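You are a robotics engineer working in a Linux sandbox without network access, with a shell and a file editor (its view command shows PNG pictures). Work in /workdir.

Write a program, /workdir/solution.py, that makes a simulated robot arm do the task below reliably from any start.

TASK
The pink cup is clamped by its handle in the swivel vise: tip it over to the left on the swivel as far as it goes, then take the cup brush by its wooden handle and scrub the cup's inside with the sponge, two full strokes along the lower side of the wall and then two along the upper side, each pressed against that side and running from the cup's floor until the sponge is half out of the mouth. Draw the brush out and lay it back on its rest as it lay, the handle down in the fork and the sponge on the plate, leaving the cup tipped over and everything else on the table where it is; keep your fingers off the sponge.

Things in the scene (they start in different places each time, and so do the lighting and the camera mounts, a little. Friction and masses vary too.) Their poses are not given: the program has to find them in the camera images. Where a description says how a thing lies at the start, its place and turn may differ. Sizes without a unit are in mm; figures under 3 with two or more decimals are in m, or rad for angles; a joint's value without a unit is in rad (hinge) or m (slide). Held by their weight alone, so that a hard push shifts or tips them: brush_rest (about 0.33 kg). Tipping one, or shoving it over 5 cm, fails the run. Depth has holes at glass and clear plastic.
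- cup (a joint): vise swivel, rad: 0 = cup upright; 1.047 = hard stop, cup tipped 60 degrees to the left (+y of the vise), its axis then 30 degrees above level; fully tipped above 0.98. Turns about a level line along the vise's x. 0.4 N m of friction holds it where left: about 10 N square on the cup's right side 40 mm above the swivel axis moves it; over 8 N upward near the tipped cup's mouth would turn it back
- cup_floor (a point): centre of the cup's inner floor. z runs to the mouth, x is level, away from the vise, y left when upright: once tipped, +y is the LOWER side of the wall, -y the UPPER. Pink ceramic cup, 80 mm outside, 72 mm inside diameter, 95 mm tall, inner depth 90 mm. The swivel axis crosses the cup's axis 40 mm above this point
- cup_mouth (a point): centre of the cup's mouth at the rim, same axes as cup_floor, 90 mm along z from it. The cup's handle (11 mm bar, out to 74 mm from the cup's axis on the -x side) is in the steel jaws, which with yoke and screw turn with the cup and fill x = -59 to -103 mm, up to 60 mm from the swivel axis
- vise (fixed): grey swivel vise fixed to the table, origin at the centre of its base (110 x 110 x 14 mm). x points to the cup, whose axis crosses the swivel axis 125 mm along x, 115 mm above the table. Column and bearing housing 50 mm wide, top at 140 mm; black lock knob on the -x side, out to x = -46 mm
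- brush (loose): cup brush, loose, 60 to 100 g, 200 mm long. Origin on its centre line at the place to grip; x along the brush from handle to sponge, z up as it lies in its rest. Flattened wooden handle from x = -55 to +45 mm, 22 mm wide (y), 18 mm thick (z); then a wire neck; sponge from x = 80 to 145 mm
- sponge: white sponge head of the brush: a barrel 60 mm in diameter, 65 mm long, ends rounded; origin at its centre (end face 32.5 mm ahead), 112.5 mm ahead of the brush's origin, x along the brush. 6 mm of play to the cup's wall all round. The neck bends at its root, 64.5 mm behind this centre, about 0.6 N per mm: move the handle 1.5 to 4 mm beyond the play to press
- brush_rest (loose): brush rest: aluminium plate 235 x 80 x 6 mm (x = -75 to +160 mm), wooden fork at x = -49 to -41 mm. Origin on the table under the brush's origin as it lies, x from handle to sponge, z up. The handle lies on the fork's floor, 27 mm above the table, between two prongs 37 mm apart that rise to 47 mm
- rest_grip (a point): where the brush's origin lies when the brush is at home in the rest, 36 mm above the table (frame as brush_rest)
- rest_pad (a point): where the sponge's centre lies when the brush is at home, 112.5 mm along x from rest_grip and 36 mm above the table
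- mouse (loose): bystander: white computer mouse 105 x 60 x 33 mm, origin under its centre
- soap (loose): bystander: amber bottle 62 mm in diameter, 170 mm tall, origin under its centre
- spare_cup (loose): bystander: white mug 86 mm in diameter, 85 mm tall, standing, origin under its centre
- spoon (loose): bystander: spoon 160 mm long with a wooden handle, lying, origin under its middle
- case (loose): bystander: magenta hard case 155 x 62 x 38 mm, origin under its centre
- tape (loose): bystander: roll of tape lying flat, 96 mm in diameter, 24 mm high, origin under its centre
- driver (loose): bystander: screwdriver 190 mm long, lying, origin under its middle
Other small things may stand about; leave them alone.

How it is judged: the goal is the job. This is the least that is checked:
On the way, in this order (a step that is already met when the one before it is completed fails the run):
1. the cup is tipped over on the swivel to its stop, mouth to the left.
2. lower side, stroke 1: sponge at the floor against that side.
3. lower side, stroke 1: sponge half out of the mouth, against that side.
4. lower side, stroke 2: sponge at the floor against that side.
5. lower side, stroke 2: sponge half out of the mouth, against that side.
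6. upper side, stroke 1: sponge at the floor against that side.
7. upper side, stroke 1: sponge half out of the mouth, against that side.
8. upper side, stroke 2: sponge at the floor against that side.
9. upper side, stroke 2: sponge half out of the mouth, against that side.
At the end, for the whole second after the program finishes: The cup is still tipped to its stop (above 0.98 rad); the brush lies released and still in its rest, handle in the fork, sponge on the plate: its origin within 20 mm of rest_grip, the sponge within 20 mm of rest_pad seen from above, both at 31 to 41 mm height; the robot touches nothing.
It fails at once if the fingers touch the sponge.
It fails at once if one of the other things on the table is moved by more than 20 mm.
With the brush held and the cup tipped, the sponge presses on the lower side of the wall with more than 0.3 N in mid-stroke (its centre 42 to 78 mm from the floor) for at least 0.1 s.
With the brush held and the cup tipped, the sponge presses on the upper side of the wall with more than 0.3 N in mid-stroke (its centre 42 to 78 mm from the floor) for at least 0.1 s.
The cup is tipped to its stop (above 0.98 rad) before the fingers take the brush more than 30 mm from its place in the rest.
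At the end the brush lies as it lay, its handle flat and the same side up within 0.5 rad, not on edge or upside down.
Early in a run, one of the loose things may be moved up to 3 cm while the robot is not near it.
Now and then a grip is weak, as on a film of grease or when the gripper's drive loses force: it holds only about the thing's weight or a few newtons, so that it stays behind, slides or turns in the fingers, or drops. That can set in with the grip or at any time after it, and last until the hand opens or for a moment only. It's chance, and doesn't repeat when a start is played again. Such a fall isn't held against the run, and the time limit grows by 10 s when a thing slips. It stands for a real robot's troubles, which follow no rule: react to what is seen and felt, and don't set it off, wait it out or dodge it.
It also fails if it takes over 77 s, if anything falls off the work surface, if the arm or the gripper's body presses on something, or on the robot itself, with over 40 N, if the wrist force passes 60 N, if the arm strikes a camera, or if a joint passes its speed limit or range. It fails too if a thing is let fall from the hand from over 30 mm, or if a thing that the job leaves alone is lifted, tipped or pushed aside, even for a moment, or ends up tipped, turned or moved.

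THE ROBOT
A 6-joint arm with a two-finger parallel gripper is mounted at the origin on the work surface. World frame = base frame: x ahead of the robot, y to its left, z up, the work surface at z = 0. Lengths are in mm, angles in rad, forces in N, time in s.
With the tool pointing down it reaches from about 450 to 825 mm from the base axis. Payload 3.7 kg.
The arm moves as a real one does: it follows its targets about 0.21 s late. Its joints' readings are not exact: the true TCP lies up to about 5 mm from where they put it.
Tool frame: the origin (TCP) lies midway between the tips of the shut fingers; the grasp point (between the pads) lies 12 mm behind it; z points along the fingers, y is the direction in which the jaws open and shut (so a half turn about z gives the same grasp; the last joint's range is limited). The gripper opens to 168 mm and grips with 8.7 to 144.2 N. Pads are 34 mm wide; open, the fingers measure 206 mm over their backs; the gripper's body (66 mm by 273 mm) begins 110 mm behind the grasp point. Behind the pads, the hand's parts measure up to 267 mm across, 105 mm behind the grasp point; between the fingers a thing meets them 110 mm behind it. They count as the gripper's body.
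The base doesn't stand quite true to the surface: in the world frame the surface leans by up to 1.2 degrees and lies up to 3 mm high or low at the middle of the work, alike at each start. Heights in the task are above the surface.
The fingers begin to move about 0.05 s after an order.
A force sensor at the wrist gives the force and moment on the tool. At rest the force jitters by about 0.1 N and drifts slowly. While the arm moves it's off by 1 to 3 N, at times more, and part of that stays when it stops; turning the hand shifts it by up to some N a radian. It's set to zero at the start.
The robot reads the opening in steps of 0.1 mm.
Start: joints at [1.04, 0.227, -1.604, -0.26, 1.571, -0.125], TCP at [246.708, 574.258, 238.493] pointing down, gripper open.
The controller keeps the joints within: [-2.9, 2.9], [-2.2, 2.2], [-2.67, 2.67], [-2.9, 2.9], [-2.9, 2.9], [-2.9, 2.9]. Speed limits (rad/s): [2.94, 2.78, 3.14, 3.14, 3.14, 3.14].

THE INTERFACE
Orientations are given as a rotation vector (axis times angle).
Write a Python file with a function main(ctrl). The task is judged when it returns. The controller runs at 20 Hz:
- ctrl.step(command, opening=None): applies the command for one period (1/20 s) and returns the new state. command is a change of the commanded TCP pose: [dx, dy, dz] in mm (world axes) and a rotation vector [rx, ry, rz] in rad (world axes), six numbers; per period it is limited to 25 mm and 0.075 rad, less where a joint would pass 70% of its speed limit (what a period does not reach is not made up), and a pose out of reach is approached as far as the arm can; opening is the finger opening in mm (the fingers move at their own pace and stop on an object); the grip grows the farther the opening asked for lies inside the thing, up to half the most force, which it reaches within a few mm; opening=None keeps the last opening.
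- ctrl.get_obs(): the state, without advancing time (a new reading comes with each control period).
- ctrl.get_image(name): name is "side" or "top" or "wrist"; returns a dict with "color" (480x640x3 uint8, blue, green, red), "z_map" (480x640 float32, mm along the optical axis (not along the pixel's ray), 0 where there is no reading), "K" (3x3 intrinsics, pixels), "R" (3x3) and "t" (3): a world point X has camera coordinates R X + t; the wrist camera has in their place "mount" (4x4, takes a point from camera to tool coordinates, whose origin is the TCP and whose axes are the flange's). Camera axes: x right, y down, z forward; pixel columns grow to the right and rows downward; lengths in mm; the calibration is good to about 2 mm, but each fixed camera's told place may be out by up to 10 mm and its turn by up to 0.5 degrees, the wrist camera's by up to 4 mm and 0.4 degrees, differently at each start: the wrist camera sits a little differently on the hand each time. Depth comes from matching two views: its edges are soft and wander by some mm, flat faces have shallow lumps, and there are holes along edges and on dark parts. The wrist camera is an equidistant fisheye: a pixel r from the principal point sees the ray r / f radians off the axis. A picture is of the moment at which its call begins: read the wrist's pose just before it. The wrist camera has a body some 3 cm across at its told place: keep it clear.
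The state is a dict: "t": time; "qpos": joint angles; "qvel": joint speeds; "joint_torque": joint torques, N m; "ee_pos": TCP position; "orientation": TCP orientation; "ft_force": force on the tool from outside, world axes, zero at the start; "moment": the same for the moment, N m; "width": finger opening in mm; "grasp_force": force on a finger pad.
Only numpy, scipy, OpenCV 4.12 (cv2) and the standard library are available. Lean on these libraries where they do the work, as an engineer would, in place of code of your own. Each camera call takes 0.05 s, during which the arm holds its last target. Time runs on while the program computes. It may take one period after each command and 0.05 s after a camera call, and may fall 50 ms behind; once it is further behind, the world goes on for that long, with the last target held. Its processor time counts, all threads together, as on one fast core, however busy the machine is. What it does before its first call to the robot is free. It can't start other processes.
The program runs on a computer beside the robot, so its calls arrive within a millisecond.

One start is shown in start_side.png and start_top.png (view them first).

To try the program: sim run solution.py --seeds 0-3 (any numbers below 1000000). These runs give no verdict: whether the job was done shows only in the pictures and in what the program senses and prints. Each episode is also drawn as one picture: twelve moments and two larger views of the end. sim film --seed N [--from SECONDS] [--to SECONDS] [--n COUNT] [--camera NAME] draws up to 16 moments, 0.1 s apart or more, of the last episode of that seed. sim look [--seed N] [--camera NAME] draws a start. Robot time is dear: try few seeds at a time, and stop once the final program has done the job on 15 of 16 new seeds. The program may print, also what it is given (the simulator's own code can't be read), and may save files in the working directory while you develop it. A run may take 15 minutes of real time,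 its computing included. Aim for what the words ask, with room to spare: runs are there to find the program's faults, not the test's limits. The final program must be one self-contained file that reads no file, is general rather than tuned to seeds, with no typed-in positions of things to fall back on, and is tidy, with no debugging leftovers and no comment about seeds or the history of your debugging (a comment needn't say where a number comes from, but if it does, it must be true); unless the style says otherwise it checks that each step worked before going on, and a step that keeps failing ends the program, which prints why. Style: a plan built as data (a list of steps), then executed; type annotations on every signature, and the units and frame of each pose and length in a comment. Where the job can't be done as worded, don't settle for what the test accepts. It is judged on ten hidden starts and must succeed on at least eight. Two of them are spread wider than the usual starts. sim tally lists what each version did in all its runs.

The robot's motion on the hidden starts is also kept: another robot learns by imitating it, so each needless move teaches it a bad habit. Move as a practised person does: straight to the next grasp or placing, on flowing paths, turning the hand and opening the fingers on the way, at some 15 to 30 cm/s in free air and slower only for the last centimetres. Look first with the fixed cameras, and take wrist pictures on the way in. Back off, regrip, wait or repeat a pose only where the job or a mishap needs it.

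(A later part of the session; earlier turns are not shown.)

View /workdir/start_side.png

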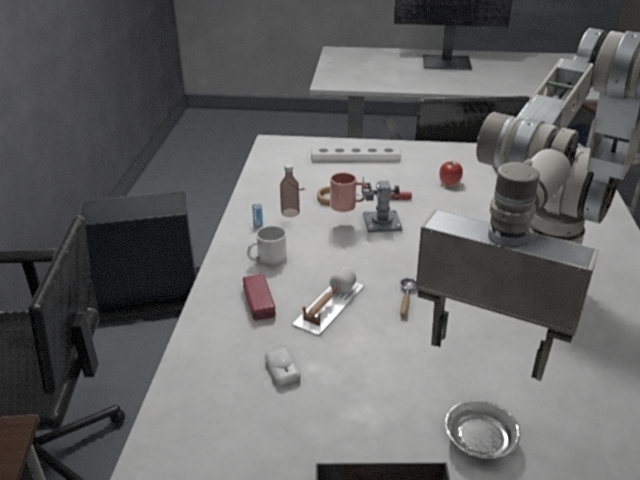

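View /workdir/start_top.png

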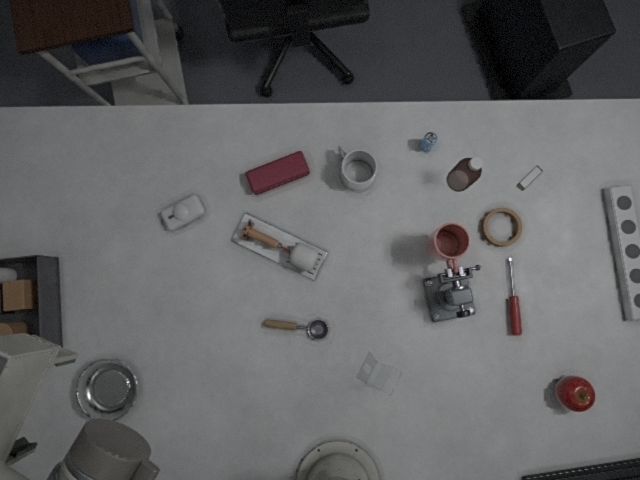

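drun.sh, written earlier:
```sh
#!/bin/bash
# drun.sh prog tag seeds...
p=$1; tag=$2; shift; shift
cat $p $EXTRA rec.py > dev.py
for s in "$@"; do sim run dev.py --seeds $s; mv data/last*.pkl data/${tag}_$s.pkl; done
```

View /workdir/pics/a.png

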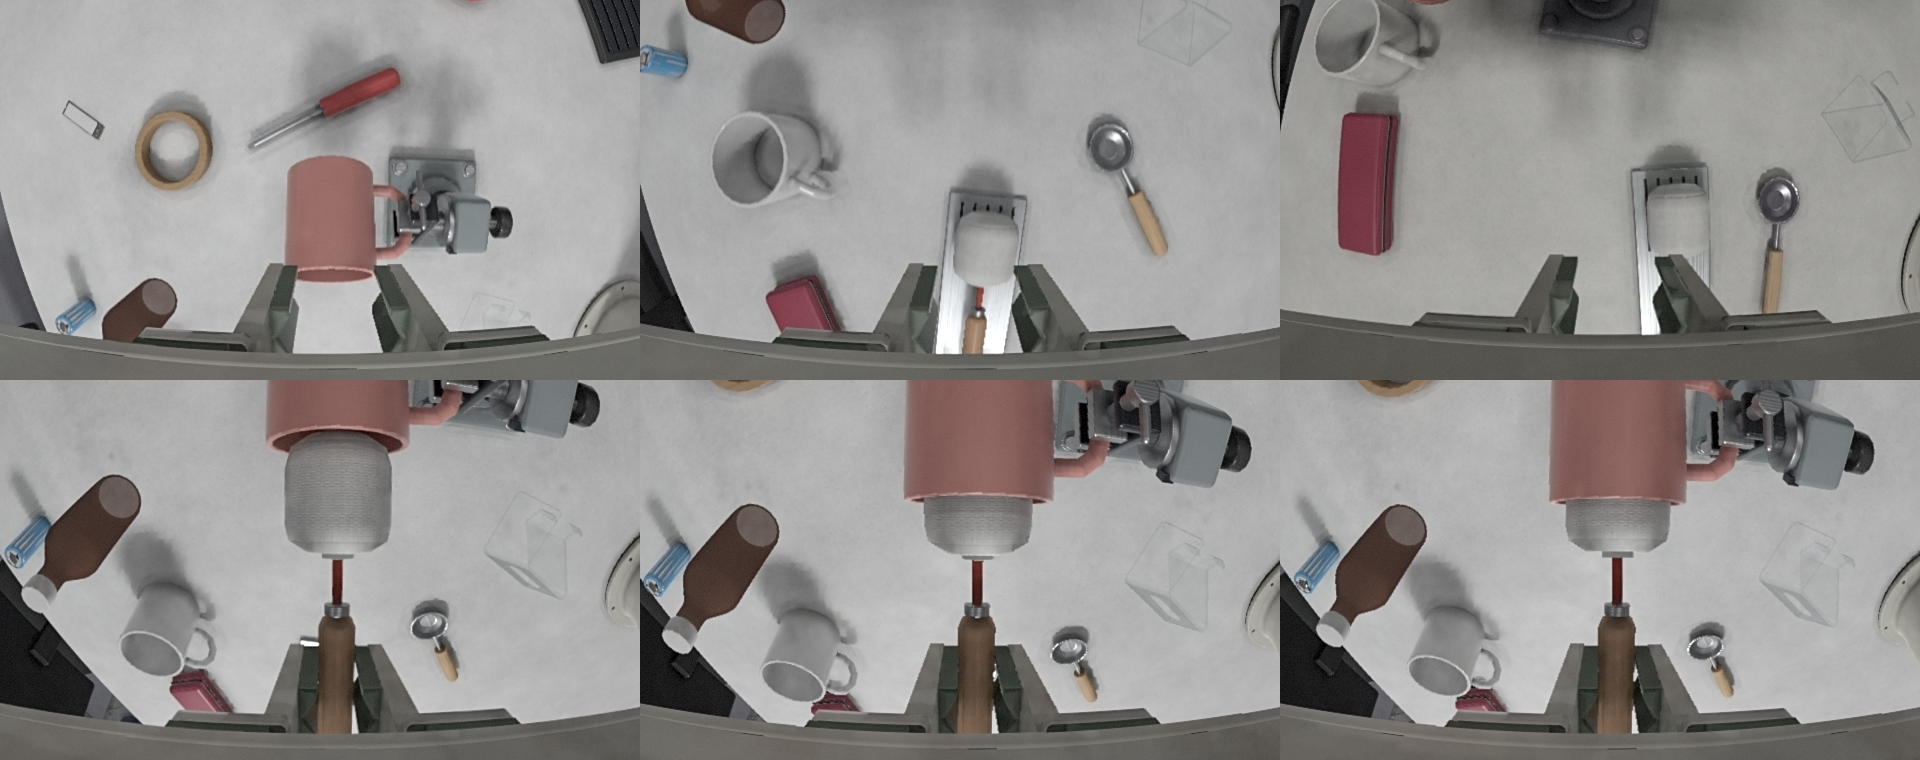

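```bash
cd /workdir; cat > solution.py <<'E'
"""Tip the clamped cup over, scrub its inside with the cup brush, lay the brush back.

Units: mm, rad, N, s.  A Pose is a 4x4 matrix, in the world (robot base) frame unless its
comment names another.  The frames are:

table   on the work surface, z along its normal.
hand    at the TCP; x towards the wrist camera, y across the jaws, z up the fingers.
swivel  where the cup's axis crosses the swivel axis; x level and to the right of the vise,
        y along the swivel axis and away from the vise, z up.
cup     the swivel frame tipped with the cup; z runs to the mouth.
bore    at the centre of the cup's floor; x into the cup, z to the upper side of the wall.
brush   at the place to grip; x from handle to sponge, z up as it lies in its rest.

The "depth" of the sponge is the distance of its centre from the cup's floor.
"""
from __future__ import annotations

from dataclasses import dataclass, field
from functools import lru_cache, partial
from typing import Any, Callable, Sequence

import cv2
import numpy as np
from numpy.linalg import inv, norm
from scipy.optimize import least_squares
from scipy.spatial.transform import Rotation

Array = np.ndarray
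Pose = np.ndarray
X, Y, Z, YAW, PITCH, ROLL = range(6)

# Robot.
DT = 0.05                                # s, control period
FLIP = np.diag([1.0, -1.0, -1.0, 1.0])   # tool frame in the hand frame, and the reverse
PAD_HEIGHT = 12.0                        # mm, grasp point along the hand's z
FINGER_HALF = np.array([17.0, 19.0])     # mm, half size of the shut fingers, hand x and y
WRIST_RANGE = 2.82                       # rad, used travel of the last joint, each way
OPEN, SHUT = 48.0, 0.0                   # mm, finger openings
TRAVEL, NEAR, STROKE = 270.0, 140.0, 85.0  # mm/s: in free air, near things, in the cup
TURN_RATE = 1.0                          # rad/s
FORCE_LIMIT = 32.0                       # N at the wrist: more than this is a collision
FIRM_FORCE = 35.0                        # N on a pad: less than this is a weak grip
LEAST_WIDTH = 11.0                       # mm: jaws closer than this have lost the handle

# Cup and vise.
SWIVEL_HEIGHT = 115.0                    # mm above the table
HOUSING_REACH, HOUSING_TOP = 125.0, 25.0  # mm, bearing housing along swivel -y and z
OUTER, INNER = 40.0, 36.0                # mm, radii of the wall
FLOOR_Z, RIM_Z = -40.0, 50.0             # mm, cup frame
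STOP_TILT, TIPPED = 1.047, 1.005         # rad: the hard stop; least measured tilt accepted

# Brush.
SPONGE_X, SPONGE_HALF, SPONGE_RADIUS = 112.5, 32.5, 30.0  # mm, brush frame
SPONGE_ROUNDING = 16.5                   # mm, radius of the sponge's edges
HANDLE_FRONT = 45.0                      # mm, brush x
HANDLE_HALF = np.array([50.0, 11.0, 9.0])  # mm, half size along the brush's axes
FORK_CLEAR = -18.0                       # mm, brush x: fingers behind this would meet the fork

# Scrubbing.
LOWER, UPPER = -1, 1                     # sides of the wall, as signs of bore z
PLAY = INNER - SPONGE_RADIUS             # mm between sponge and wall
PRESS = 2.7                              # mm the handle moves beyond the play
PRESS_FORCE, LEAST_PRESS_FORCE = 2.8, 0.8  # N on the wall: aimed at; least accepted
STROKE_LENGTH = 59.0                     # mm, from the floor to just over half out
CLEAR_DEPTH, ENTRY_DEPTH = 170.0, 118.0  # mm: sponge clear of the cup; its nose in the mouth
PARK_PITCH = -0.44                       # rad, bore frame: a brush left in the cup lies so

TRIES = 4                                # of each step


class Mishap(Exception):
    """A step did not work; the message says why."""


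# ------------------------------------------------------------------------------ geometry

def frame(x: float = 0.0, y: float = 0.0, z: float = 0.0,
          yaw: float = 0.0, pitch: float = 0.0, roll: float = 0.0) -> Pose:
    """Pose from a shift (mm) and z-y-x Euler angles (rad); positive pitch dips x."""
    pose = np.eye(4)
    pose[:3, :3] = Rotation.from_euler("ZYX", [yaw, pitch, roll]).as_matrix()
    pose[:3, 3] = x, y, z
    return pose


def coordinates(pose: Pose) -> Array:
    """The six arguments of frame() that give this pose."""
    return np.r_[pose[:3, 3], Rotation.from_matrix(pose[:3, :3]).as_euler("ZYX")]


def local(pose: Pose, points: Array) -> Array:
    """World points (mm) in the frame of a pose."""
    return (points - pose[:3, 3]) @ pose[:3, :3]


def dip(pose: Pose) -> float:
    """Angle (rad) by which a pose's x dips below its parent's x; may pass a right angle."""
    return float(np.arctan2(-pose[2, 0], pose[0, 0]))


def swivel_of(cup: Pose, table: Pose) -> tuple[Pose, float]:
    """The swivel frame of a cup pose, and the cup's tilt on it (rad)."""
    x, y, z, yaw, pitch, _ = coordinates(inv(table) @ cup)
    return table @ frame(x, y, z, yaw), -pitch


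def bore_of(cup: Pose) -> Pose:
    return cup @ frame(z=FLOOR_Z, pitch=np.pi / 2)


def sponge_in(parent: Pose, brush: Pose) -> Array:
    """The sponge's centre (mm) in the parent frame."""
    return local(parent, (brush @ frame(SPONGE_X))[:3, 3])


def in_cup(cup: Pose, brush: Pose) -> bool:
    """Whether at least the sponge's nose is in the cup."""
    centre = sponge_in(bore_of(cup), brush)
    return bool(-ENTRY_DEPTH - 4 < centre[X] < 0 and norm(centre[1:]) < 18)


# ---------------------------------------------------------------------------- perception

@dataclass
class View:
    """One camera picture as world points, with a mask for each kind of pixel."""
    eye: Array      # mm, world: the camera's place
    points: Array   # mm, world: one point per pixel
    area: Array     # mm^2 that each pixel covers
    sound: Array    # has depth, as have its neighbours
    smooth: Array   # away from steps in depth
    pink: Array
    wood: Array
    grey: Array

    def heights(self, table: Pose) -> Array:
        """Height of each pixel above the table (mm)."""
        return cv2.transform(self.points, inv(table)[2:3])

    def blobs(self, mask: Array, least_area: float) -> list[Array]:
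        """World points (mm) of each patch of the mask over least_area (mm^2), largest first."""
        count, labels = cv2.connectedComponents(cv2.dilate(mask.astype(np.uint8), np.ones((5, 5))))
        labels, points = labels[mask], self.points[mask]
        areas = np.bincount(labels, self.area[mask], count)
        return [points[labels == i] for i in np.argsort(-areas) if areas[i] > least_area]


@lru_cache
def pixel_rays(fx: float, fy: float, cx: float, cy: float, stride: int, fisheye: bool) -> Array:
    """Each pixel's ray in the camera frame, scaled to unit depth."""
    row, column = np.mgrid[0:480:stride, 0:640:stride]
    x, y = (column - cx) / fx, (row - cy) / fy
    angle = np.maximum(np.hypot(x, y), 1e-9)
    gain = np.tan(angle) / angle if fisheye else 1.0
    return np.dstack([x * gain, y * gain, np.ones_like(x)]).astype(np.float32)


def make_view(image: dict[str, Any], hand: Pose) -> View:
    """View of a picture taken with the hand at the given pose."""
    k = np.asarray(image["K"])
    on_wrist = "mount" in image
    stride = 2 if on_wrist else 1
    if on_wrist:
        camera = hand @ FLIP @ np.asarray(image["mount"])
    else:
        camera = inv(np.vstack([np.c_[image["R"], image["t"]], [0, 0, 0, 1]]))
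    depth = np.ascontiguousarray(image["z_map"][::stride, ::stride])
    rays = pixel_rays(k[0, 0], k[1, 1], k[0, 2], k[1, 2], stride, on_wrist)
    pixel = depth * np.float32(stride / k[0, 0])  # mm across
    nearest, farthest = cv2.erode(depth, np.ones((3, 3))), cv2.dilate(depth, np.ones((3, 3)))

    colour = np.ascontiguousarray(cv2.GaussianBlur(image["color"], (3, 3), 0)[::stride, ::stride])
    white = np.median(colour[::8, ::8].reshape(-1, 3), axis=0)
    balanced = cv2.transform(colour, np.diag(white.mean() / white))
    hue, saturation, value = cv2.split(cv2.cvtColor(balanced, cv2.COLOR_BGR2HSV))
    tinted = (saturation > 35) & (value > 25) & (depth > 0)
    return View(eye=camera[:3, 3], points=cv2.transform(rays * depth[..., None], camera[:3]),
                area=pixel ** 2, sound=nearest > 0, smooth=farthest - nearest < 6 * pixel,
                pink=tinted & ((hue < 7) | (hue > 173)), wood=tinted & (hue >= 8) & (hue < 20),
                grey=saturation < 40)


def thin(points: Array, count: int) -> Array:
    return points[::max(1, len(points) // count)].astype(float)


def fit(pose: Pose, free: Sequence[int], error: Callable[[Pose], Array]) -> Pose:
    """Move a pose along and about its own free axes until the errors (mm) are least."""
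    def moved(values: Array) -> Pose:
        change = np.zeros(6)
        change[list(free)] = values
        return pose @ frame(*change[:3], *change[3:] / 50)  # turns count as mm at 50 mm

    return moved(least_squares(lambda values: error(moved(values)), np.zeros(len(free)),
                               loss="soft_l1", ftol=1e-3, max_nfev=15).x)


def find_table(view: View) -> Pose:
    points = view.points[::4, ::4][view.smooth[::4, ::4]].astype(float)
    points = points[(np.abs(points[:, Z]) < 40) & (norm(points[:, :2], axis=1) < 900)]
    for band in (15, 6, 3, 3):  # mm
        basis = np.c_[points[:, :2], np.ones(len(points))]
        plane = np.linalg.lstsq(basis, points[:, Z], rcond=None)[0]
        points = points[np.abs(points[:, Z] - basis @ plane) < band]
    return frame(z=plane[2], pitch=-plane[0], roll=plane[1])


def cup_error(cup: Pose, points: Array, eye: Array) -> Array:
    """Distance (mm) of world points from the faces of the cup that the eye can see."""
    p = local(cup, points)
    radius = norm(p[:, :2], axis=1)
    outside = np.sum((local(cup, eye)[:2] - p[:, :2]) * p[:, :2], axis=1) > 0
    wall = np.where(outside, radius - OUTER, INNER - radius)
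    floor, rim = p[:, Z] - FLOOR_Z, p[:, Z] - RIM_Z
    below_rim = np.where((radius < INNER - 2) & (np.abs(floor) < np.abs(wall)), floor, wall)
    return np.where(rim > 0, np.hypot(rim, radius - np.clip(radius, INNER, OUTER)), below_rim)


def fit_cup(view: View, cup: Pose, free: Sequence[int],
            gates: Sequence[float] = (18.0, 5.0)) -> Pose | None:
    """Refine a cup pose on the pink points within each gate (mm) of it, bar its handle."""
    points = view.points[view.pink & view.sound]
    for gate in gates:
        p = local(cup, points)
        on_handle = (p[:, Y] < 2 - INNER) & (np.abs(p[:, X]) < 10)
        near = thin(points[(norm(p[:, :2], axis=1) < OUTER + gate) & ~on_handle
                           & (p[:, Z] > FLOOR_Z - gate) & (p[:, Z] < RIM_Z + gate)], 400)
        if len(near) < 40:
            return None
        cup = fit(cup, free, partial(cup_error, points=near, eye=view.eye))
    return cup if np.median(np.abs(cup_error(cup, near, view.eye))) < 3.5 else None


def face_vise(view: View, cup: Pose, table: Pose, span: float) -> Pose | None:
    """Turn a cup pose, by up to span (rad), so its swivel axis runs through the housing."""
    swivel, tilt = swivel_of(cup, table)
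    p = local(swivel, view.points[view.smooth])
    p = p[np.abs(p[:, Z] - HOUSING_TOP) < 6]
    p = p[np.abs(norm(p[:, :2], axis=1) - HOUSING_REACH) < 15]
    bearing = np.arctan2(p[:, X], -p[:, Y])
    bearing = bearing[np.abs(bearing) < span]
    if len(bearing) < 30:
        return None
    bearing = bearing[np.abs(bearing - np.median(bearing)) < 0.3]
    return swivel @ frame(yaw=np.percentile(bearing, [3, 97]).mean(), pitch=-tilt)


def find_cup(view: View, table: Pose) -> Pose | None:
    """The cup, still about upright, anywhere in the view."""
    height = view.heights(table) - SWIVEL_HEIGHT
    for blob in view.blobs(view.pink & (height > -15) & (height < RIM_Z + 20), 600):
        x, y, _ = np.median(local(table, blob), axis=0)
        cup = fit_cup(view, table @ frame(x, y, SWIVEL_HEIGHT, -np.pi / 2), (X, Y, PITCH), (30, 8))
        if cup is not None and (cup := face_vise(view, cup, table, np.pi / 2)) is not None:
            return cup
    return None


def rounded(excess: Array, radius: float) -> Array:
    """Signed distance (mm) from a rounded box, given how far points lie beyond its faces."""
    q = excess + radius
    return norm(np.maximum(q, 0), axis=1) + np.minimum(q.max(axis=1), 0) - radius


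def sponge_error(brush: Pose, points: Array) -> Array:
    """Signed distance (mm) of world points from the sponge."""
    p = local(brush, points)
    return rounded(np.c_[np.abs(p[:, X] - SPONGE_X) - SPONGE_HALF,
                         norm(p[:, 1:], axis=1) - SPONGE_RADIUS], SPONGE_ROUNDING)


def handle_error(brush: Pose, points: Array) -> Array:
    """Signed distance (mm) of world points from the handle."""
    centre = [HANDLE_FRONT - HANDLE_HALF[X], 0, 0]
    return rounded(np.abs(local(brush, points) - centre) - HANDLE_HALF, 7.0)


def fit_brush(view: View, brush: Pose, table: Pose, free: Sequence[int] = (X, Y, Z, YAW, PITCH),
              handle: bool = True, sponge: bool = True,
              gates: Sequence[float] = (14.0, 4.0)) -> Pose | None:
    """Refine a brush pose on the points within each gate (mm) of its handle, sponge or both."""
    raised = view.smooth & (view.heights(table) > 10)
    parts = [(error, view.points[mask & raised], view.area[mask & raised], least_area)
             for used, error, mask, least_area in ((handle, handle_error, view.wood, 150),
                                                   (sponge, sponge_error, view.grey, 600)) if used]
    parts = [(error, points[near], area[near], least_area)
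             for error, points, area, least_area in parts
             for near in [error(brush, points) < 2 * gates[0]]]
    for gate in gates:
        chosen = [(error, thin(points[np.abs(error(brush, points)) < gate], 200))
                  for error, points, _, _ in parts]
        if any(len(points) < 20 for _, points in chosen):
            return None
        brush = fit(brush, free, lambda pose: np.concatenate([error(pose, points)
                                                              for error, points in chosen]))
    covered = all(area[np.abs(error(brush, points)) < 3].sum() > least_area
                  for error, points, area, least_area in parts)
    return brush if covered else None


def handle_guesses(view: View, table: Pose) -> list[Pose]:
    """Brush poses, both ways round, for each long wooden patch in the view."""
    guesses = []
    for blob in view.blobs(view.wood & view.smooth & (view.heights(table) > 10), 150):
        if len(blob) < 20:
            continue
        centre = blob.mean(axis=0)
        variance, axes = np.linalg.eigh(np.cov(blob.T))
        if 8 ** 2 < variance[2] < 45 ** 2 and variance[1] < 15 ** 2:
            for axis in (axes[:, 2], -axes[:, 2]):
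                front = np.percentile((blob - centre) @ axis, 99) + 3  # mm from the centre
                along = frame(*centre, np.arctan2(axis[Y], axis[X]), -np.arcsin(axis[Z]))
                guesses.append(along @ frame(x=front - HANDLE_FRONT, z=-7))
    return guesses


def find_brush(view: View, table: Pose, cup: Pose) -> Pose | None:
    """The brush anywhere in the view: a handle with a sponge, or one that sticks out of the cup."""
    guesses = handle_guesses(view, table)
    grey = view.points[view.grey & view.smooth & (view.heights(table) > 10)][::3]
    scored = []
    for guess in guesses:
        near = grey[norm(grey - guess[:3, 3], axis=1) < 220]
        for shift in range(-20, 51, 10):  # mm, since the handle's front may be hidden
            error = sponge_error(guess @ frame(shift), near)
            scored.append((np.sum(np.abs(error) < 5) - np.sum(error < -10), guess @ frame(shift)))
    if scored:
        brush = fit_brush(view, max(scored, key=lambda entry: entry[0])[1], table, gates=(20, 10, 4))
        if brush is not None:
            return brush
    for guess in guesses:
        if in_cup(cup, guess):
            return fit_brush(view, guess, table, (Y, Z, YAW, PITCH), sponge=False)
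    return None


# -------------------------------------------------------------------------------- motion

class Arm:
    """Straight moves whose speed ramps overlap, so that one flows into the next."""

    def __init__(self, ctrl: Any) -> None:
        self.ctrl = ctrl
        self.obs: dict[str, Any] = ctrl.get_obs()
        self.sent = coordinates(self.hand)  # mm, rad, world: the hand's target so far
        self.queue = np.zeros((0, 6))       # changes of that target, one per coming period
        self.opening: float | None = None   # mm
        self.holding = False
        # rad: the hand's yaw, less its bearing from the base, with the last joint at zero
        self.neutral_yaw = self.obs["qpos"][5] + self.sent[YAW] - np.arctan2(self.sent[Y], self.sent[X])

    @property
    def hand(self) -> Pose:
        """The hand's pose as the joints read it."""
        tool = frame(*self.obs["ee_pos"])
        tool[:3, :3] = Rotation.from_rotvec(self.obs["orientation"]).as_matrix()
        return tool @ FLIP

    @property
    def goal(self) -> Pose:
        """Where the hand will be when the queued moves are done."""
        return frame(*self.sent + self.queue.sum(axis=0))

    @property
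    def force(self) -> Array:
        """Force on the hand (N, world)."""
        return np.asarray(self.obs["ft_force"])

    def look(self, camera: str) -> View:
        self.obs = self.ctrl.get_obs()
        return make_view(self.ctrl.get_image(camera), self.hand)

    def send(self, change: Array) -> None:
        """Change the target (mm, rad, as in coordinates) for one period."""
        turn = frame(*self.sent + change)[:3, :3] @ frame(*self.sent)[:3, :3].T
        self.sent = self.sent + change
        self.obs = self.ctrl.step(np.r_[change[:3], Rotation.from_matrix(turn).as_rotvec()], self.opening)

    def tick(self) -> None:
        """Run one period of the queued moves, watching for a collision or a lost handle."""
        change, self.queue = self.queue[:1].sum(axis=0), self.queue[1:]
        self.send(change)
        if norm(self.force) > FORCE_LIMIT:
            raise Mishap("the hand ran into something")
        if self.holding and self.obs["width"] < LEAST_WIDTH:
            self.holding = False
            raise Mishap("the brush slipped out of the fingers")

    def start(self, hand: Pose, speed: float, ramp: float) -> int:
        """Queue a move (mm/s; ramp in s) and return the periods until it starts to slow."""
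        target = coordinates(hand)
        neutral = self.neutral_yaw + np.arctan2(target[Y], target[X])
        twist = (target[YAW] - neutral + np.pi) % (2 * np.pi) - np.pi
        target[YAW] = neutral + np.clip(twist, -WRIST_RANGE, WRIST_RANGE)
        change = target - self.sent - self.queue.sum(axis=0)
        periods = max(1, int(np.ceil(max(norm(change[:3]) / speed, norm(change[3:]) / TURN_RATE) / DT)))
        shares = np.convolve(np.ones(periods), np.ones(round(ramp / DT)))
        self.queue = np.pad(self.queue, ((0, max(0, len(shares) - len(self.queue))), (0, 0)))
        self.queue[:len(shares)] += np.outer(shares / shares.sum(), change)
        return periods

    def move(self, hand: Pose, speed: float, ramp: float = 0.3) -> None:
        """Move towards a pose; returns as the move starts to slow, for the next to take over."""
        for _ in range(self.start(hand, speed, ramp)):
            self.tick()

    def finish(self, wait: float) -> None:
        """Play out the queued moves, then give the arm time (s) to catch up."""
        for _ in range(len(self.queue) + round(wait / DT)):
            self.tick()

    def stop(self) -> None:
        """Drop the queued moves, give way to any hard contact and come to rest."""
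        self.queue = np.zeros((0, 6))
        for _ in range(8):
            pressed = norm(self.force) > 12
            self.send(np.r_[pressed * 2.5 * self.force / max(norm(self.force), 1), 0, 0, 0])
        if norm(self.force) < 5 and norm(self.sent[:3] - self.hand[:3, 3]) > 6:
            self.sent[:3] = self.hand[:3, 3]  # the controller fell short of a target out of reach


# ------------------------------------------------------------------------------- the job

@dataclass
class Job:
    """What is known of the scene."""
    arm: Arm
    table: Pose = field(init=False)
    cup: Pose = field(init=False)
    brush: Pose = field(init=False)     # as last seen
    grip: Pose = field(init=False)      # hand frame: the brush, while it is held
    home: Pose | None = None            # the brush as it lay in its rest
    firm: bool = False                  # the brush is held and the grip is trusted
    shifted: bool = False               # the brush has shifted once in this grip
    tilt: float = 0.0                   # rad, the cup's tilt as last seen
    floor: float | None = None          # mm, the depth at which the floor was felt
    free_force: Array = field(init=False)  # N, world: the reading with the sponge free
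    press: dict[int, float] = field(default_factory=lambda: {LOWER: PRESS, UPPER: PRESS})  # mm

    def hand_for(self, depth: float, offset: float = 0.0, pitch: float = 0.0) -> Pose:
        """Hand pose for the sponge at a depth and bore z (mm), the brush pitched about it (rad)."""
        return bore_of(self.cup) @ frame(-depth, 0, offset, pitch=pitch) @ frame(-SPONGE_X) @ inv(self.grip)

    def sponge(self) -> Array:
        """The held sponge's centre (mm, bore frame), were the neck straight."""
        return sponge_in(bore_of(self.cup), self.arm.hand @ self.grip)

    def sponge_force(self) -> Array:
        """Force on the sponge (N, bore frame)."""
        return (self.arm.force - self.free_force) @ bore_of(self.cup)[:3, :3]


def seen(pose: Pose | None, what: str) -> Pose:
    if pose is None:
        raise Mishap(f"cannot see {what}")
    return pose


def survey(job: Job) -> None:
    """Find table, cup and brush with the top camera."""
    view = job.arm.look("top")
    job.table = find_table(view)
    job.cup = seen(find_cup(view, job.table), "the cup in its vise")
    job.brush = seen(find_brush(view, job.table, job.cup), "the brush")


def push_lane(view: View, swivel: Pose) -> float:
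    """Swivel y (mm) at which the fingers can go down beside the cup, clear of tall things."""
    p = local(swivel, view.points[view.smooth & ~view.pink])
    p = p[(p[:, Z] > 25) & (p[:, Z] < 70) & (p[:, X] > OUTER + 10) & (p[:, Y] > -55)]

    def clearance(lane: float) -> float:
        gaps = np.abs(p[:, :2] - [OUTER + 8 + FINGER_HALF[X], lane]) - FINGER_HALF
        return float(norm(np.maximum(gaps, 0), axis=1).min(initial=10.0))

    return max((0.0, 12.0, -12.0, 24.0, -24.0), key=clearance)


def tip_cup(job: Job) -> None:
    """Push the cup's right side round the swivel with the shut fingertips until the stop is felt."""
    arm = job.arm
    swivel, _ = swivel_of(job.cup, job.table)
    over = swivel @ frame(x=15, z=110)
    if local(swivel, arm.hand[:3, 3])[Z] < 90:
        arm.move(frame(z=70) @ arm.goal, NEAR)
    arm.opening = SHUT
    arm.move(over, TRAVEL, 0.5)
    view = arm.look("wrist")
    job.cup = seen(fit_cup(view, job.cup, (X, Y, Z, PITCH)), "the cup")
    job.cup = seen(face_vise(view, job.cup, job.table, 0.4), "the vise")
    swivel, tilt = swivel_of(job.cup, job.table)
    lane = push_lane(view, swivel)

    def pusher(angle: float, gap: float = 0.0, rise: float = 0.0) -> Pose:
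        """Hand pose with the fingertips' edge at the wall of the cup tilted by angle (rad).

        gap and rise (mm) shift it along cup x and z.  The contact creeps towards the mouth
        as the cup turns, so that friction helps the push and cannot lock it.
        """
        x, _, z, _ = frame(pitch=-angle) @ [OUTER + gap, 0, 32 + 8 * angle + rise, 1]
        return swivel @ frame(x + FINGER_HALF[X], lane, z)

    arm.move(pusher(tilt, 12, 45), NEAR)
    arm.move(pusher(tilt, 8), NEAR * 0.75)
    for angle in np.linspace(tilt, STOP_TILT - 0.05, 6):
        arm.move(pusher(angle), 60, 0.2)
    turning_force = max(norm(arm.force), 8.0)  # N
    for angle in np.arange(STOP_TILT - 0.03, STOP_TILT + 0.35, 0.02):
        arm.move(pusher(angle), 60, DT)
        if angle > STOP_TILT and norm(arm.force) > turning_force + 5:
            break

    arm.move(pusher(STOP_TILT, 30, 15), NEAR, 0.2)
    arm.opening = OPEN
    arm.move(swivel @ frame(x=-90, z=110), TRAVEL * 0.75, 0.4)
    tipped = fit_cup(arm.look("wrist"), swivel @ frame(pitch=-STOP_TILT), (X, Y, Z, PITCH))
    _, job.tilt = swivel_of(seen(tipped, "the tipped cup"), job.table)
    job.cup = swivel @ frame(pitch=-(STOP_TILT if job.tilt > TIPPED else job.tilt))
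    if job.tilt <= TIPPED:
        raise Mishap(f"the cup stopped at {job.tilt:.2f} rad")


def locate_brush(job: Job, cameras: Sequence[str]) -> Pose | None:
    """Look for the brush with each camera in turn, and note where it is."""
    for camera in cameras:
        brush = find_brush(job.arm.look(camera), job.table, job.cup)
        if brush is not None:
            job.brush = brush
            return brush
    return None


def measure_grip(job: Job, view: View, bent: bool = False) -> Pose:
    """The held brush in the hand frame; bent allows for a neck bent by the cup's wall."""
    hand = job.arm.hand
    brush = hand @ job.grip
    if not bent:
        brush = fit_brush(view, brush, job.table)
    elif (sponge := fit_brush(view, brush, job.table, (X, Y, Z), handle=False)) is not None:
        slid = brush @ frame(local(brush, sponge[:3, 3])[X])
        brush = fit_brush(view, slid, job.table, (Z, PITCH), sponge=False)
    else:
        brush = None
    if brush is None:
        brush = find_brush(view, job.table, job.cup)
    if brush is None:
        job.firm = False
        raise Mishap("cannot see the brush in the hand")
    job.brush = brush
    grip = inv(hand) @ brush
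    return frame(*grip[:3, 3], pitch=dip(grip)) @ frame(yaw=np.arcsin(grip[Y, X]))


def check_grip(job: Job, view: View, bent: bool = False) -> bool:
    """Whether the brush sits in the hand as before.  One small shift is taken in stride."""
    grip = measure_grip(job, view, bent)
    change = inv(job.grip) @ grip
    slide, turn = norm(change[[X, Z], 3]), abs(dip(change))  # mm, rad
    steady = slide < 3 and turn < 0.025
    if not (steady and bent):
        job.grip = grip
    weak = job.arm.obs["grasp_force"] < FIRM_FORCE
    if weak or (not steady and (job.shifted or slide > 10 or turn > 0.12)):
        job.firm = False
        raise Mishap(f"the grip is weak: the brush slid {slide:.0f} mm and turned {turn:.2f} rad")
    job.shifted |= not steady
    return steady


def release(job: Job) -> None:
    arm = job.arm
    job.brush = arm.hand @ job.grip
    arm.holding = job.firm = False
    arm.opening = OPEN
    arm.finish(0.25)


def park_in_cup(job: Job) -> None:
    """Leave the brush in the cup, the sponge at the floor and the neck down on the rim."""
    arm = job.arm
    depth = SPONGE_HALF + 7
    pitch = dip(inv(bore_of(job.cup)) @ arm.hand @ job.grip)
    arm.move(job.hand_for(depth, pitch=min(pitch, 0.0)), STROKE)
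    for angle in np.linspace(min(pitch, 0.0), PARK_PITCH, 4)[1:]:
        arm.move(job.hand_for(depth, pitch=angle), 60)
    arm.finish(0.2)
    release(job)


def set_on_rest(job: Job) -> None:
    """Carry the brush to its rest and let go of it there, however it sits in the fingers."""
    arm, home = job.arm, job.home
    if norm(local(home, arm.goal[:3, 3])[:2]) > 50:
        height = 125 if job.firm else 220  # mm above home; a loose brush may hang straight down
        if not job.firm:
            away = -50 * bore_of(job.cup)[:2, X]
            arm.move(frame(*away, max(0, height - local(home, arm.hand[:3, 3])[Z])) @ arm.goal, NEAR, 0.5)
        arm.move(home @ frame(z=height), TRAVEL if job.firm else NEAR, 0.5)
        if not job.firm:
            arm.finish(0.2)
    job.grip = measure_grip(job, arm.look("wrist"))

    held_at = local(job.grip, np.array([0, 0, PAD_HEIGHT]))[X]  # mm, brush x between the pads
    place = home @ frame(max(0.0, FORK_CLEAR - held_at))
    droop = dip(job.grip)
    if droop < 0.15:
        hand = place @ inv(job.grip)
        if local(hand, arm.goal[:3, 3])[Z] > 20:
            arm.move(frame(z=20) @ hand, NEAR)
        arm.move(hand, 55)
    else:
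        # Stand the sponge on the plate, ease the grip, and swing the handle down about it.
        pivot = (job.grip @ frame(held_at))[:3, 3]  # mm, hand frame
        for angle in np.linspace(droop, 0, 2 + int(droop / 0.25)):
            corner = ((SPONGE_HALF - SPONGE_ROUNDING) * np.sin(angle)
                      + (SPONGE_RADIUS - SPONGE_ROUNDING) * (abs(np.cos(angle)) - 1))  # mm
            held = frame(SPONGE_X, 0, corner, pitch=angle) @ frame(held_at - SPONGE_X)
            arm.move(place @ frame(*held[:3, 3] - pivot), 90)
            if angle == droop:
                arm.finish(0.1)
                if arm.obs["grasp_force"] > FIRM_FORCE:
                    arm.opening = arm.obs["width"] - 0.5
        job.grip = frame(*pivot) @ frame(-held_at)
    arm.finish(0.2)
    release(job)


def reach_brush(job: Job) -> None:
    """Bring the open fingers over the handle and find the brush from there."""
    arm = job.arm
    arm.opening = OPEN
    if job.home is None:
        locate_brush(job, ["top"])  # it may have been moved since the survey
    else:
        if local(job.table, arm.hand[:3, 3])[Z] < 150:
            arm.move(frame(z=70) @ arm.goal, NEAR)
            arm.finish(0.1)
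        if locate_brush(job, ["wrist", "top", "side"]) is None:
            arm.move(job.home @ frame(z=250), TRAVEL, 0.5)
            arm.finish(0.2)
            seen(locate_brush(job, ["wrist", "top", "side"]), "the brush")
    if norm(local(job.brush, arm.goal[:3, 3])[:2]) > 30:
        arm.move(grasp_pose(job) @ frame(x=-10, z=115), TRAVEL, 0.4)
    arm.move(grasp_pose(job) @ frame(z=60), NEAR)
    if locate_brush(job, ["wrist"]) is None:
        arm.finish(0.2)
        seen(locate_brush(job, ["wrist"]), "the brush")


def grasp_pose(job: Job) -> Pose:
    """Hand pose for taking the brush where it was last seen, fingertips clear of the table."""
    x, y, z, yaw, pitch, _ = coordinates(inv(job.table) @ job.brush)
    return job.table @ frame(x, y, max(z, PAD_HEIGHT + 7), yaw, np.clip(pitch, -0.5, 0.6)) @ frame(z=-PAD_HEIGHT)


def take_brush(job: Job) -> None:
    """Get a firm hold of the handle, first putting down a brush that is badly held."""
    arm = job.arm
    if arm.holding:
        if job.firm:
            return
        job.grip = measure_grip(job, arm.look("wrist"))
        (park_in_cup if in_cup(job.cup, job.brush) else set_on_rest)(job)
    job.firm, job.shifted, job.floor = False, False, None
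    reach_brush(job)
    if job.home is None:
        x, y, z, yaw, _, _ = coordinates(inv(job.table) @ job.brush)
        job.home = job.table @ frame(x, y, z, yaw)

    hand = grasp_pose(job)
    arm.move(hand @ frame(z=32), NEAR)
    arm.move(hand, 80)
    arm.finish(0.1)
    arm.opening = SHUT
    arm.finish(0.35)
    if arm.obs["width"] < LEAST_WIDTH:
        arm.opening = OPEN
        raise Mishap("the fingers closed on nothing")
    arm.holding = True
    x, _, z, _, pitch, _ = coordinates(inv(arm.hand) @ job.brush)
    job.grip = expected = frame(x, 0, z, pitch=pitch)
    if arm.obs["grasp_force"] < FIRM_FORCE:
        release(job)
        raise Mishap("the grip is weak")

    if in_cup(job.cup, job.brush):
        depth = -job.sponge()[X] + 3
        for angle in np.linspace(dip(inv(bore_of(job.cup)) @ job.brush), 0, 4)[1:]:
            arm.move(job.hand_for(depth, pitch=angle), STROKE)
        arm.move(job.hand_for(100), STROKE)
        arm.finish(0.1)
    else:
        arm.move(frame(z=50) @ arm.goal, NEAR * 0.8)
    job.grip = measure_grip(job, arm.look("wrist"))
    change = inv(expected) @ job.grip
    if norm(change[[X, Z], 3]) > 8 or abs(dip(change)) > 0.08:
        raise Mishap("the brush slipped as it was lifted")
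    job.firm = True


def rise_clear(job: Job) -> None:
    """Lift a brush taken from the table above the things around it, backing it from the cup."""
    arm = job.arm
    swivel, _ = swivel_of(job.cup, job.table)
    overlap = 115 - norm(sponge_in(swivel, arm.goal @ job.grip)[:2])  # mm
    if local(job.table, arm.goal[:3, 3])[Z] < 125:
        if overlap > 0:
            arm.move(arm.goal @ frame(-overlap), NEAR)
        arm.move(frame(z=140 - local(job.table, arm.goal[:3, 3])[Z]) @ arm.goal, TRAVEL * 0.75, 0.4)


def enter_cup(job: Job) -> None:
    """Bring the sponge into the mouth along the cup's axis, and centre it by sight."""
    arm = job.arm
    if not in_cup(job.cup, arm.goal @ job.grip):
        rise_clear(job)
        arm.move(job.hand_for(CLEAR_DEPTH), TRAVEL, 0.5)
        check_grip(job, arm.look("wrist"))
        arm.move(job.hand_for(ENTRY_DEPTH), NEAR, 0.4)
    arm.move(job.hand_for(85), 70)
    view = arm.look("wrist")
    job.free_force = arm.force
    check_grip(job, view)
    job.cup = seen(fit_cup(view, job.cup, (X, Y)), "the cup's mouth")


def feel_floor(job: Job, offset: float) -> float:
    """Creep in at a bore z (mm) until the floor is felt; returns the depth there (mm)."""
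    arm = job.arm
    for depth in np.arange(SPONGE_HALF + 6, SPONGE_HALF - 10, -0.6):
        arm.move(job.hand_for(depth, offset), STROKE, DT)
        if job.sponge_force()[X] < -5.5 and -job.sponge()[X] < SPONGE_HALF + 8:
            return -job.sponge()[X]
    job.firm = False
    raise Mishap("the cup's floor was not felt")


def stroke(job: Job, side: int) -> None:
    """Go in to the floor, then draw the sponge half out, pressed on one side of the wall."""
    arm = job.arm
    offset = side * (PLAY + job.press[side])  # mm, bore z
    if job.floor is None:
        arm.move(job.hand_for(SPONGE_HALF + 7, offset), STROKE, 0.2)
        job.floor = feel_floor(job, offset)
    else:
        arm.move(job.hand_for(job.floor + 15, offset), STROKE, 0.2)
        arm.move(job.hand_for(job.floor, offset), STROKE * 0.7, 0.2)
        arm.finish(0.1)

    track = []  # depth (mm) and force on the wall (N) in each period
    for _ in range(arm.start(job.hand_for(job.floor + STROKE_LENGTH, offset), STROKE, 0.2) + 6):
        arm.tick()
        track.append((-job.sponge()[X], -side * job.sponge_force()[Z]))
    view = arm.look("wrist")
    if not check_grip(job, view, bent=True):
        job.floor = None
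        raise Mishap("the brush shifted in the fingers")
    _, job.tilt = swivel_of(seen(fit_cup(view, job.cup, (X, Y, PITCH)), "the cup"), job.table)
    job.cup = seen(fit_cup(view, job.cup, (X, Y), (5,)), "the cup")

    depths, forces = np.transpose(track)
    if depths.min() > job.floor + 3 or depths.max() < job.floor + STROKE_LENGTH - 8:
        raise Mishap("the stroke fell short")
    pressed = np.median(forces[depths > job.floor + 8])
    job.press[side] = np.clip(job.press[side] + 0.4 * (PRESS_FORCE - pressed), PRESS - 0.7, PRESS + 1.3)
    if pressed < LEAST_PRESS_FORCE:
        raise Mishap(f"the sponge pressed with only {pressed:.1f} N")


def draw_out(job: Job) -> None:
    """Take the brush clear of the cup, or of the table if it was picked up from there."""
    arm = job.arm
    if in_cup(job.cup, arm.goal @ job.grip):
        arm.move(job.hand_for(ENTRY_DEPTH), STROKE, 0.2)
        arm.move(job.hand_for(CLEAR_DEPTH), NEAR)
        job.grip = measure_grip(job, arm.look("wrist"))
        job.firm = abs(dip(job.grip)) < 0.15
    elif norm(local(job.home, arm.goal[:3, 3])[:2]) > 50:
        rise_clear(job)


def lay_back(job: Job) -> None:
    """Lay the brush in its rest, lift the hand away and see that it lies as it lay."""
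    arm = job.arm
    set_on_rest(job)
    arm.move(frame(z=80) @ arm.goal, NEAR)
    arm.finish(0.1)
    brush = seen(locate_brush(job, ["wrist"]), "the brush")
    offsets = np.array([local(job.home, brush[:3, 3]), sponge_in(job.home, brush) - [SPONGE_X, 0, 0]])
    if norm(offsets[:, :2], axis=1).max() > 12 or np.abs(offsets[:, Z]).max() > 3.5:
        raise Mishap("the brush does not lie right in its rest")


def keep_tipped(job: Job) -> None:
    """Tip the cup again if the scrubbing has turned it back."""
    if job.tilt <= TIPPED:
        tip_cup(job)


# ------------------------------------------------------------------------------ the plan

Action = Callable[[Job], None]


@dataclass(frozen=True)
class Step:
    name: str
    action: Action
    repair: tuple[Action, ...] = ()  # what must be done again before a new try


PLAN = [
    Step("look over the table", survey),
    Step("tip the cup", tip_cup),
    Step("take the brush", take_brush),
    Step("enter the cup", enter_cup, (take_brush,)),
    Step("lower stroke 1", partial(stroke, side=LOWER), (take_brush, enter_cup)),
    Step("lower stroke 2", partial(stroke, side=LOWER), (take_brush, enter_cup)),
    Step("upper stroke 1", partial(stroke, side=UPPER), (take_brush, enter_cup)),
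    Step("upper stroke 2", partial(stroke, side=UPPER), (take_brush, enter_cup)),
    Step("draw the brush out", draw_out, (take_brush,)),
    Step("lay the brush back", lay_back, (take_brush, draw_out)),
    Step("leave the cup tipped", keep_tipped),
]


def perform(job: Job, step: Step) -> bool:
    """Carry out a step, repairing after each mishap; False if it keeps failing."""
    for attempt in range(TRIES):
        try:
            for action in (*(step.repair if attempt else ()), step.action):
                action(job)
            return True
        except Mishap as mishap:
            print(f"{job.arm.obs['t']:.1f} s, {step.name}: {mishap}")
            job.arm.stop()
    return False


def main(ctrl: Any) -> None:
    job = Job(Arm(ctrl))
    for step in PLAN:
        if not perform(job, step):
            print(f"Stopped: '{step.name}' failed {TRIES} times, for the reasons above.")
            return
    print("Done: the cup is tipped and scrubbed, and the brush is back in its rest.")
E
cat > dbg.py <<'E'

# ---- development tracing ----
C=lambda p: None if p is None else np.round(coordinates(p)*[1,1,1,57.3,57.3,57.3],1).tolist()
_mg=measure_grip
def measure_grip(job,view,bent=False):
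    g=_mg(job,view,bent);print('   %.2f grip'%job.arm.obs['t'],C(g),'bent' if bent else '',round(job.arm.obs['width'],1),round(job.arm.obs['grasp_force']));return g
_pf=perform
def perform(job,step):
    c0=getattr(job,'cup',None)
    r=_pf(job,step)
    print('%.2f'%job.arm.obs['t'],step.name,'tilt %.3f'%job.tilt,'floor',job.floor and round(job.floor,1),'press',np.round(list(job.press.values()),2),'dcup',None if c0 is None else C(inv(c0)@job.cup)[:3], ('home',C(inv(job.home)@job.brush),C(job.home)) if 'lay' in step.name else '')
    return r
E
EXTRA=dbg.py ./drun.sh solution.py a 5 9 0
```

```text
seed 5: ran (27.92 s, 0.12 s of it while the program computed)
  peaks (forces smoothed over 0.04 s; joint_speed as a share of its limit): {'wrist_N': 20.64, 'joint_speed': 0.31}
  printed:
    0.00 look over the table tilt 0.000 floor None press [2.7 2.7] dcup None 
    6.60 tip the cup tilt 1.045 floor None press [2.7 2.7] dcup [4.0, 2.6, 6.1] 
       10.35 grip [-0.2, -0.4, 10.5, -0.1, 0.3, -0.0]  21.8 72
    10.35 take the brush tilt 1.045 floor None press [2.7 2.7] dcup [0.0, 0.0, -0.0] 
       11.90 grip [-0.0, -0.2, 10.5, -0.2, 0.3, -0.0]  21.8 72
       12.85 grip [-0.3, 0.4, 10.4, -0.4, 0.2, -0.0]  21.8 72
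    12.85 enter the cup tilt 1.045 floor None press [2.7 2.7] dcup [-1.7, -2.4, -0.0] 
       15.15 grip [0.5, 0.3, 10.4, -0.4, 0.2, -0.0] bent 21.8 72
    15.15 lower stroke 1 tilt 1.044 floor 35.5 press [3.17 2.7 ] dcup [0.1, 0.2, 0.0] 
       17.30 grip [0.7, 0.3, 10.5, -0.4, 0.2, -0.0] bent 21.8 72
    17.30 lower stroke 2 tilt 1.044 floor 35.5 press [3.39 2.7 ] dcup [0.0, -0.1, -0.0] 
       19.50 grip [0.9, 0.3, 10.4, -0.4, 0.8, -0.0] bent 21.8 72
    19.50 upper stroke 1 tilt 1.046 floor 35.5 press [3.39 2.48] dcup [-0.0, 0.1, -0.0] 
       21.65 grip [1.0, 0.3, 10.5, -0.4, 0.5, -0.0] bent 21.8 72
    21.65 upper stroke 2 tilt 1.045 floor 35.5 press [3.39 2.62] dcup [0.0, -0.1, -0.0] 
       22.40 grip [-0.3, -0.7, 10.4, -0.0, 0.2, -0.0]  21.8 72
    22.40 draw the brush out tilt 1.045 floor 35.5 press [3.39 2.62] dcup [-0.0, 0.0, -0.0] 
       23.55 grip [-0.0, -0.1, 10.4, -0.2, 0.2, -0.0]  21.8 72
    26.50 lay the brush back tilt 1.045 floor 35.5 press [3.39 2.62] dcup [-0.0, 0.0, -0.0] ('home', [-0.3, 0.2, 0.1, -0.1, -0.0, 0.1], [392.5, 185.9, 29.2, -67.4, -1.0, -0.1])
    26.50 leave the cup tipped tilt 1.045 floor 35.5 press [3.39 2.62] dcup [-0.0, 0.0, -0.0] 
    Done: the cup is tipped and scrubbed, and the brush is back in its rest.
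seed 5 drawn, picture: /workdir/pics/film_20_5.png
1 run
seed 9: ran (18.0 s)
  peaks (forces smoothed over 0.04 s; joint_speed as a share of its limit): {'wrist_N': 18.25, 'joint_speed': 0.43}
  printed:
    0.00 look over the table tilt 0.000 floor None press [2.7 2.7] dcup None 
    6.80 tip the cup tilt 1.042 floor None press [2.7 2.7] dcup [6.6, -11.5, 2.3] 
       10.20 grip [0.3, -0.8, 10.0, 0.1, 0.3, 0.0]  21.8 72
    10.20 take the brush tilt 1.042 floor None press [2.7 2.7] dcup [0.0, 0.0, 0.0] 
       11.55 grip [0.4, -0.8, 8.2, -0.1, 5.2, -0.0]  21.8 72
       12.50 grip [0.5, -1.2, 8.2, 0.1, 5.1, 0.0]  21.8 72
    12.50 enter the cup tilt 1.042 floor None press [2.7 2.7] dcup [-0.9, -0.7, -0.0] 
    14.9 s, lower stroke 1: cannot see the brush in the hand
    15.3 s, lower stroke 1: cannot see the brush in the hand
    15.8 s, lower stroke 1: cannot see the brush in the hand
    16.2 s, lower stroke 1: cannot see the brush in the hand
    16.70 lower stroke 1 tilt 1.042 floor 33.4 press [2.7 2.7] dcup [0.0, 0.0, -0.0] 
    Stopped: 'lower stroke 1' failed 4 times, for the reasons above.
seed 9 drawn, picture: /workdir/pics/film_21_9.png
1 run
seed 0: ran (30.65 s)
  peaks (forces smoothed over 0.04 s; joint_speed as a share of its limit): {'wrist_N': 14.29, 'joint_speed': 0.23}
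  printed:
    0.00 look over the table tilt 0.000 floor None press [2.7 2.7] dcup None 
    7.10 tip the cup tilt 1.042 floor None press [2.7 2.7] dcup [4.9, -5.5, 4.5] 
       11.60 grip [0.3, 0.2, 9.5, -0.3, 0.3, -0.0]  21.8 72
    11.60 take the brush tilt 1.042 floor None press [2.7 2.7] dcup [0.0, 0.0, 0.0] 
       13.75 grip [0.5, -0.4, 9.7, 0.0, 0.4, 0.0]  21.8 72
       14.70 grip [0.1, -0.4, 9.7, 0.2, 0.4, 0.0]  21.8 72
    14.70 enter the cup tilt 1.042 floor None press [2.7 2.7] dcup [-0.6, -0.0, 0.0] 
       17.25 grip [0.3, -0.4, 9.8, 0.2, 0.2, 0.0] bent 21.8 72
    17.25 lower stroke 1 tilt 1.045 floor 32.4 press [2.82 2.7 ] dcup [0.1, 0.2, -0.0] 
       19.40 grip [0.9, -0.4, 9.7, 0.2, 0.1, 0.0] bent 21.8 72
    19.40 lower stroke 2 tilt 1.046 floor 32.4 press [2.99 2.7 ] dcup [-0.0, -0.0, -0.0] 
       21.60 grip [1.0, -0.4, 9.7, 0.2, 0.6, 0.0] bent 21.8 72
    21.60 upper stroke 1 tilt 1.047 floor 32.4 press [2.99 2.88] dcup [0.2, 0.2, -0.0] 
       23.75 grip [1.4, -0.4, 9.8, 0.2, 0.6, 0.0] bent 21.8 72
    23.75 upper stroke 2 tilt 1.047 floor 32.4 press [2.99 2.93] dcup [-0.1, -0.2, -0.0] 
       24.55 grip [0.6, 0.0, 9.6, -0.1, 0.3, -0.0]  21.8 72
    24.55 draw the brush out tilt 1.047 floor 32.4 press [2.99 2.93] dcup [0.0, 0.0, -0.0] 
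       26.35 grip [0.2, 0.2, 9.7, -0.3, 0.4, -0.0]  21.8 72
    29.30 lay the brush back tilt 1.047 floor 32.4 press [2.99 2.93] dcup [0.0, 0.0, -0.0] ('home', [-0.6, -0.3, -0.2, 0.7, 0.0, 0.3], [445.3, 318.4, 34.1, -64.7, -0.8, -0.2])
    29.30 leave the cup tipped tilt 1.047 floor 32.4 press [2.99 2.93] dcup [0.0, 0.0, -0.0] 
    Done: the cup is tipped and scrubbed, and the brush is back in its rest.
seed 0 drawn, picture: /workdir/pics/film_22_0.png
1 run
```

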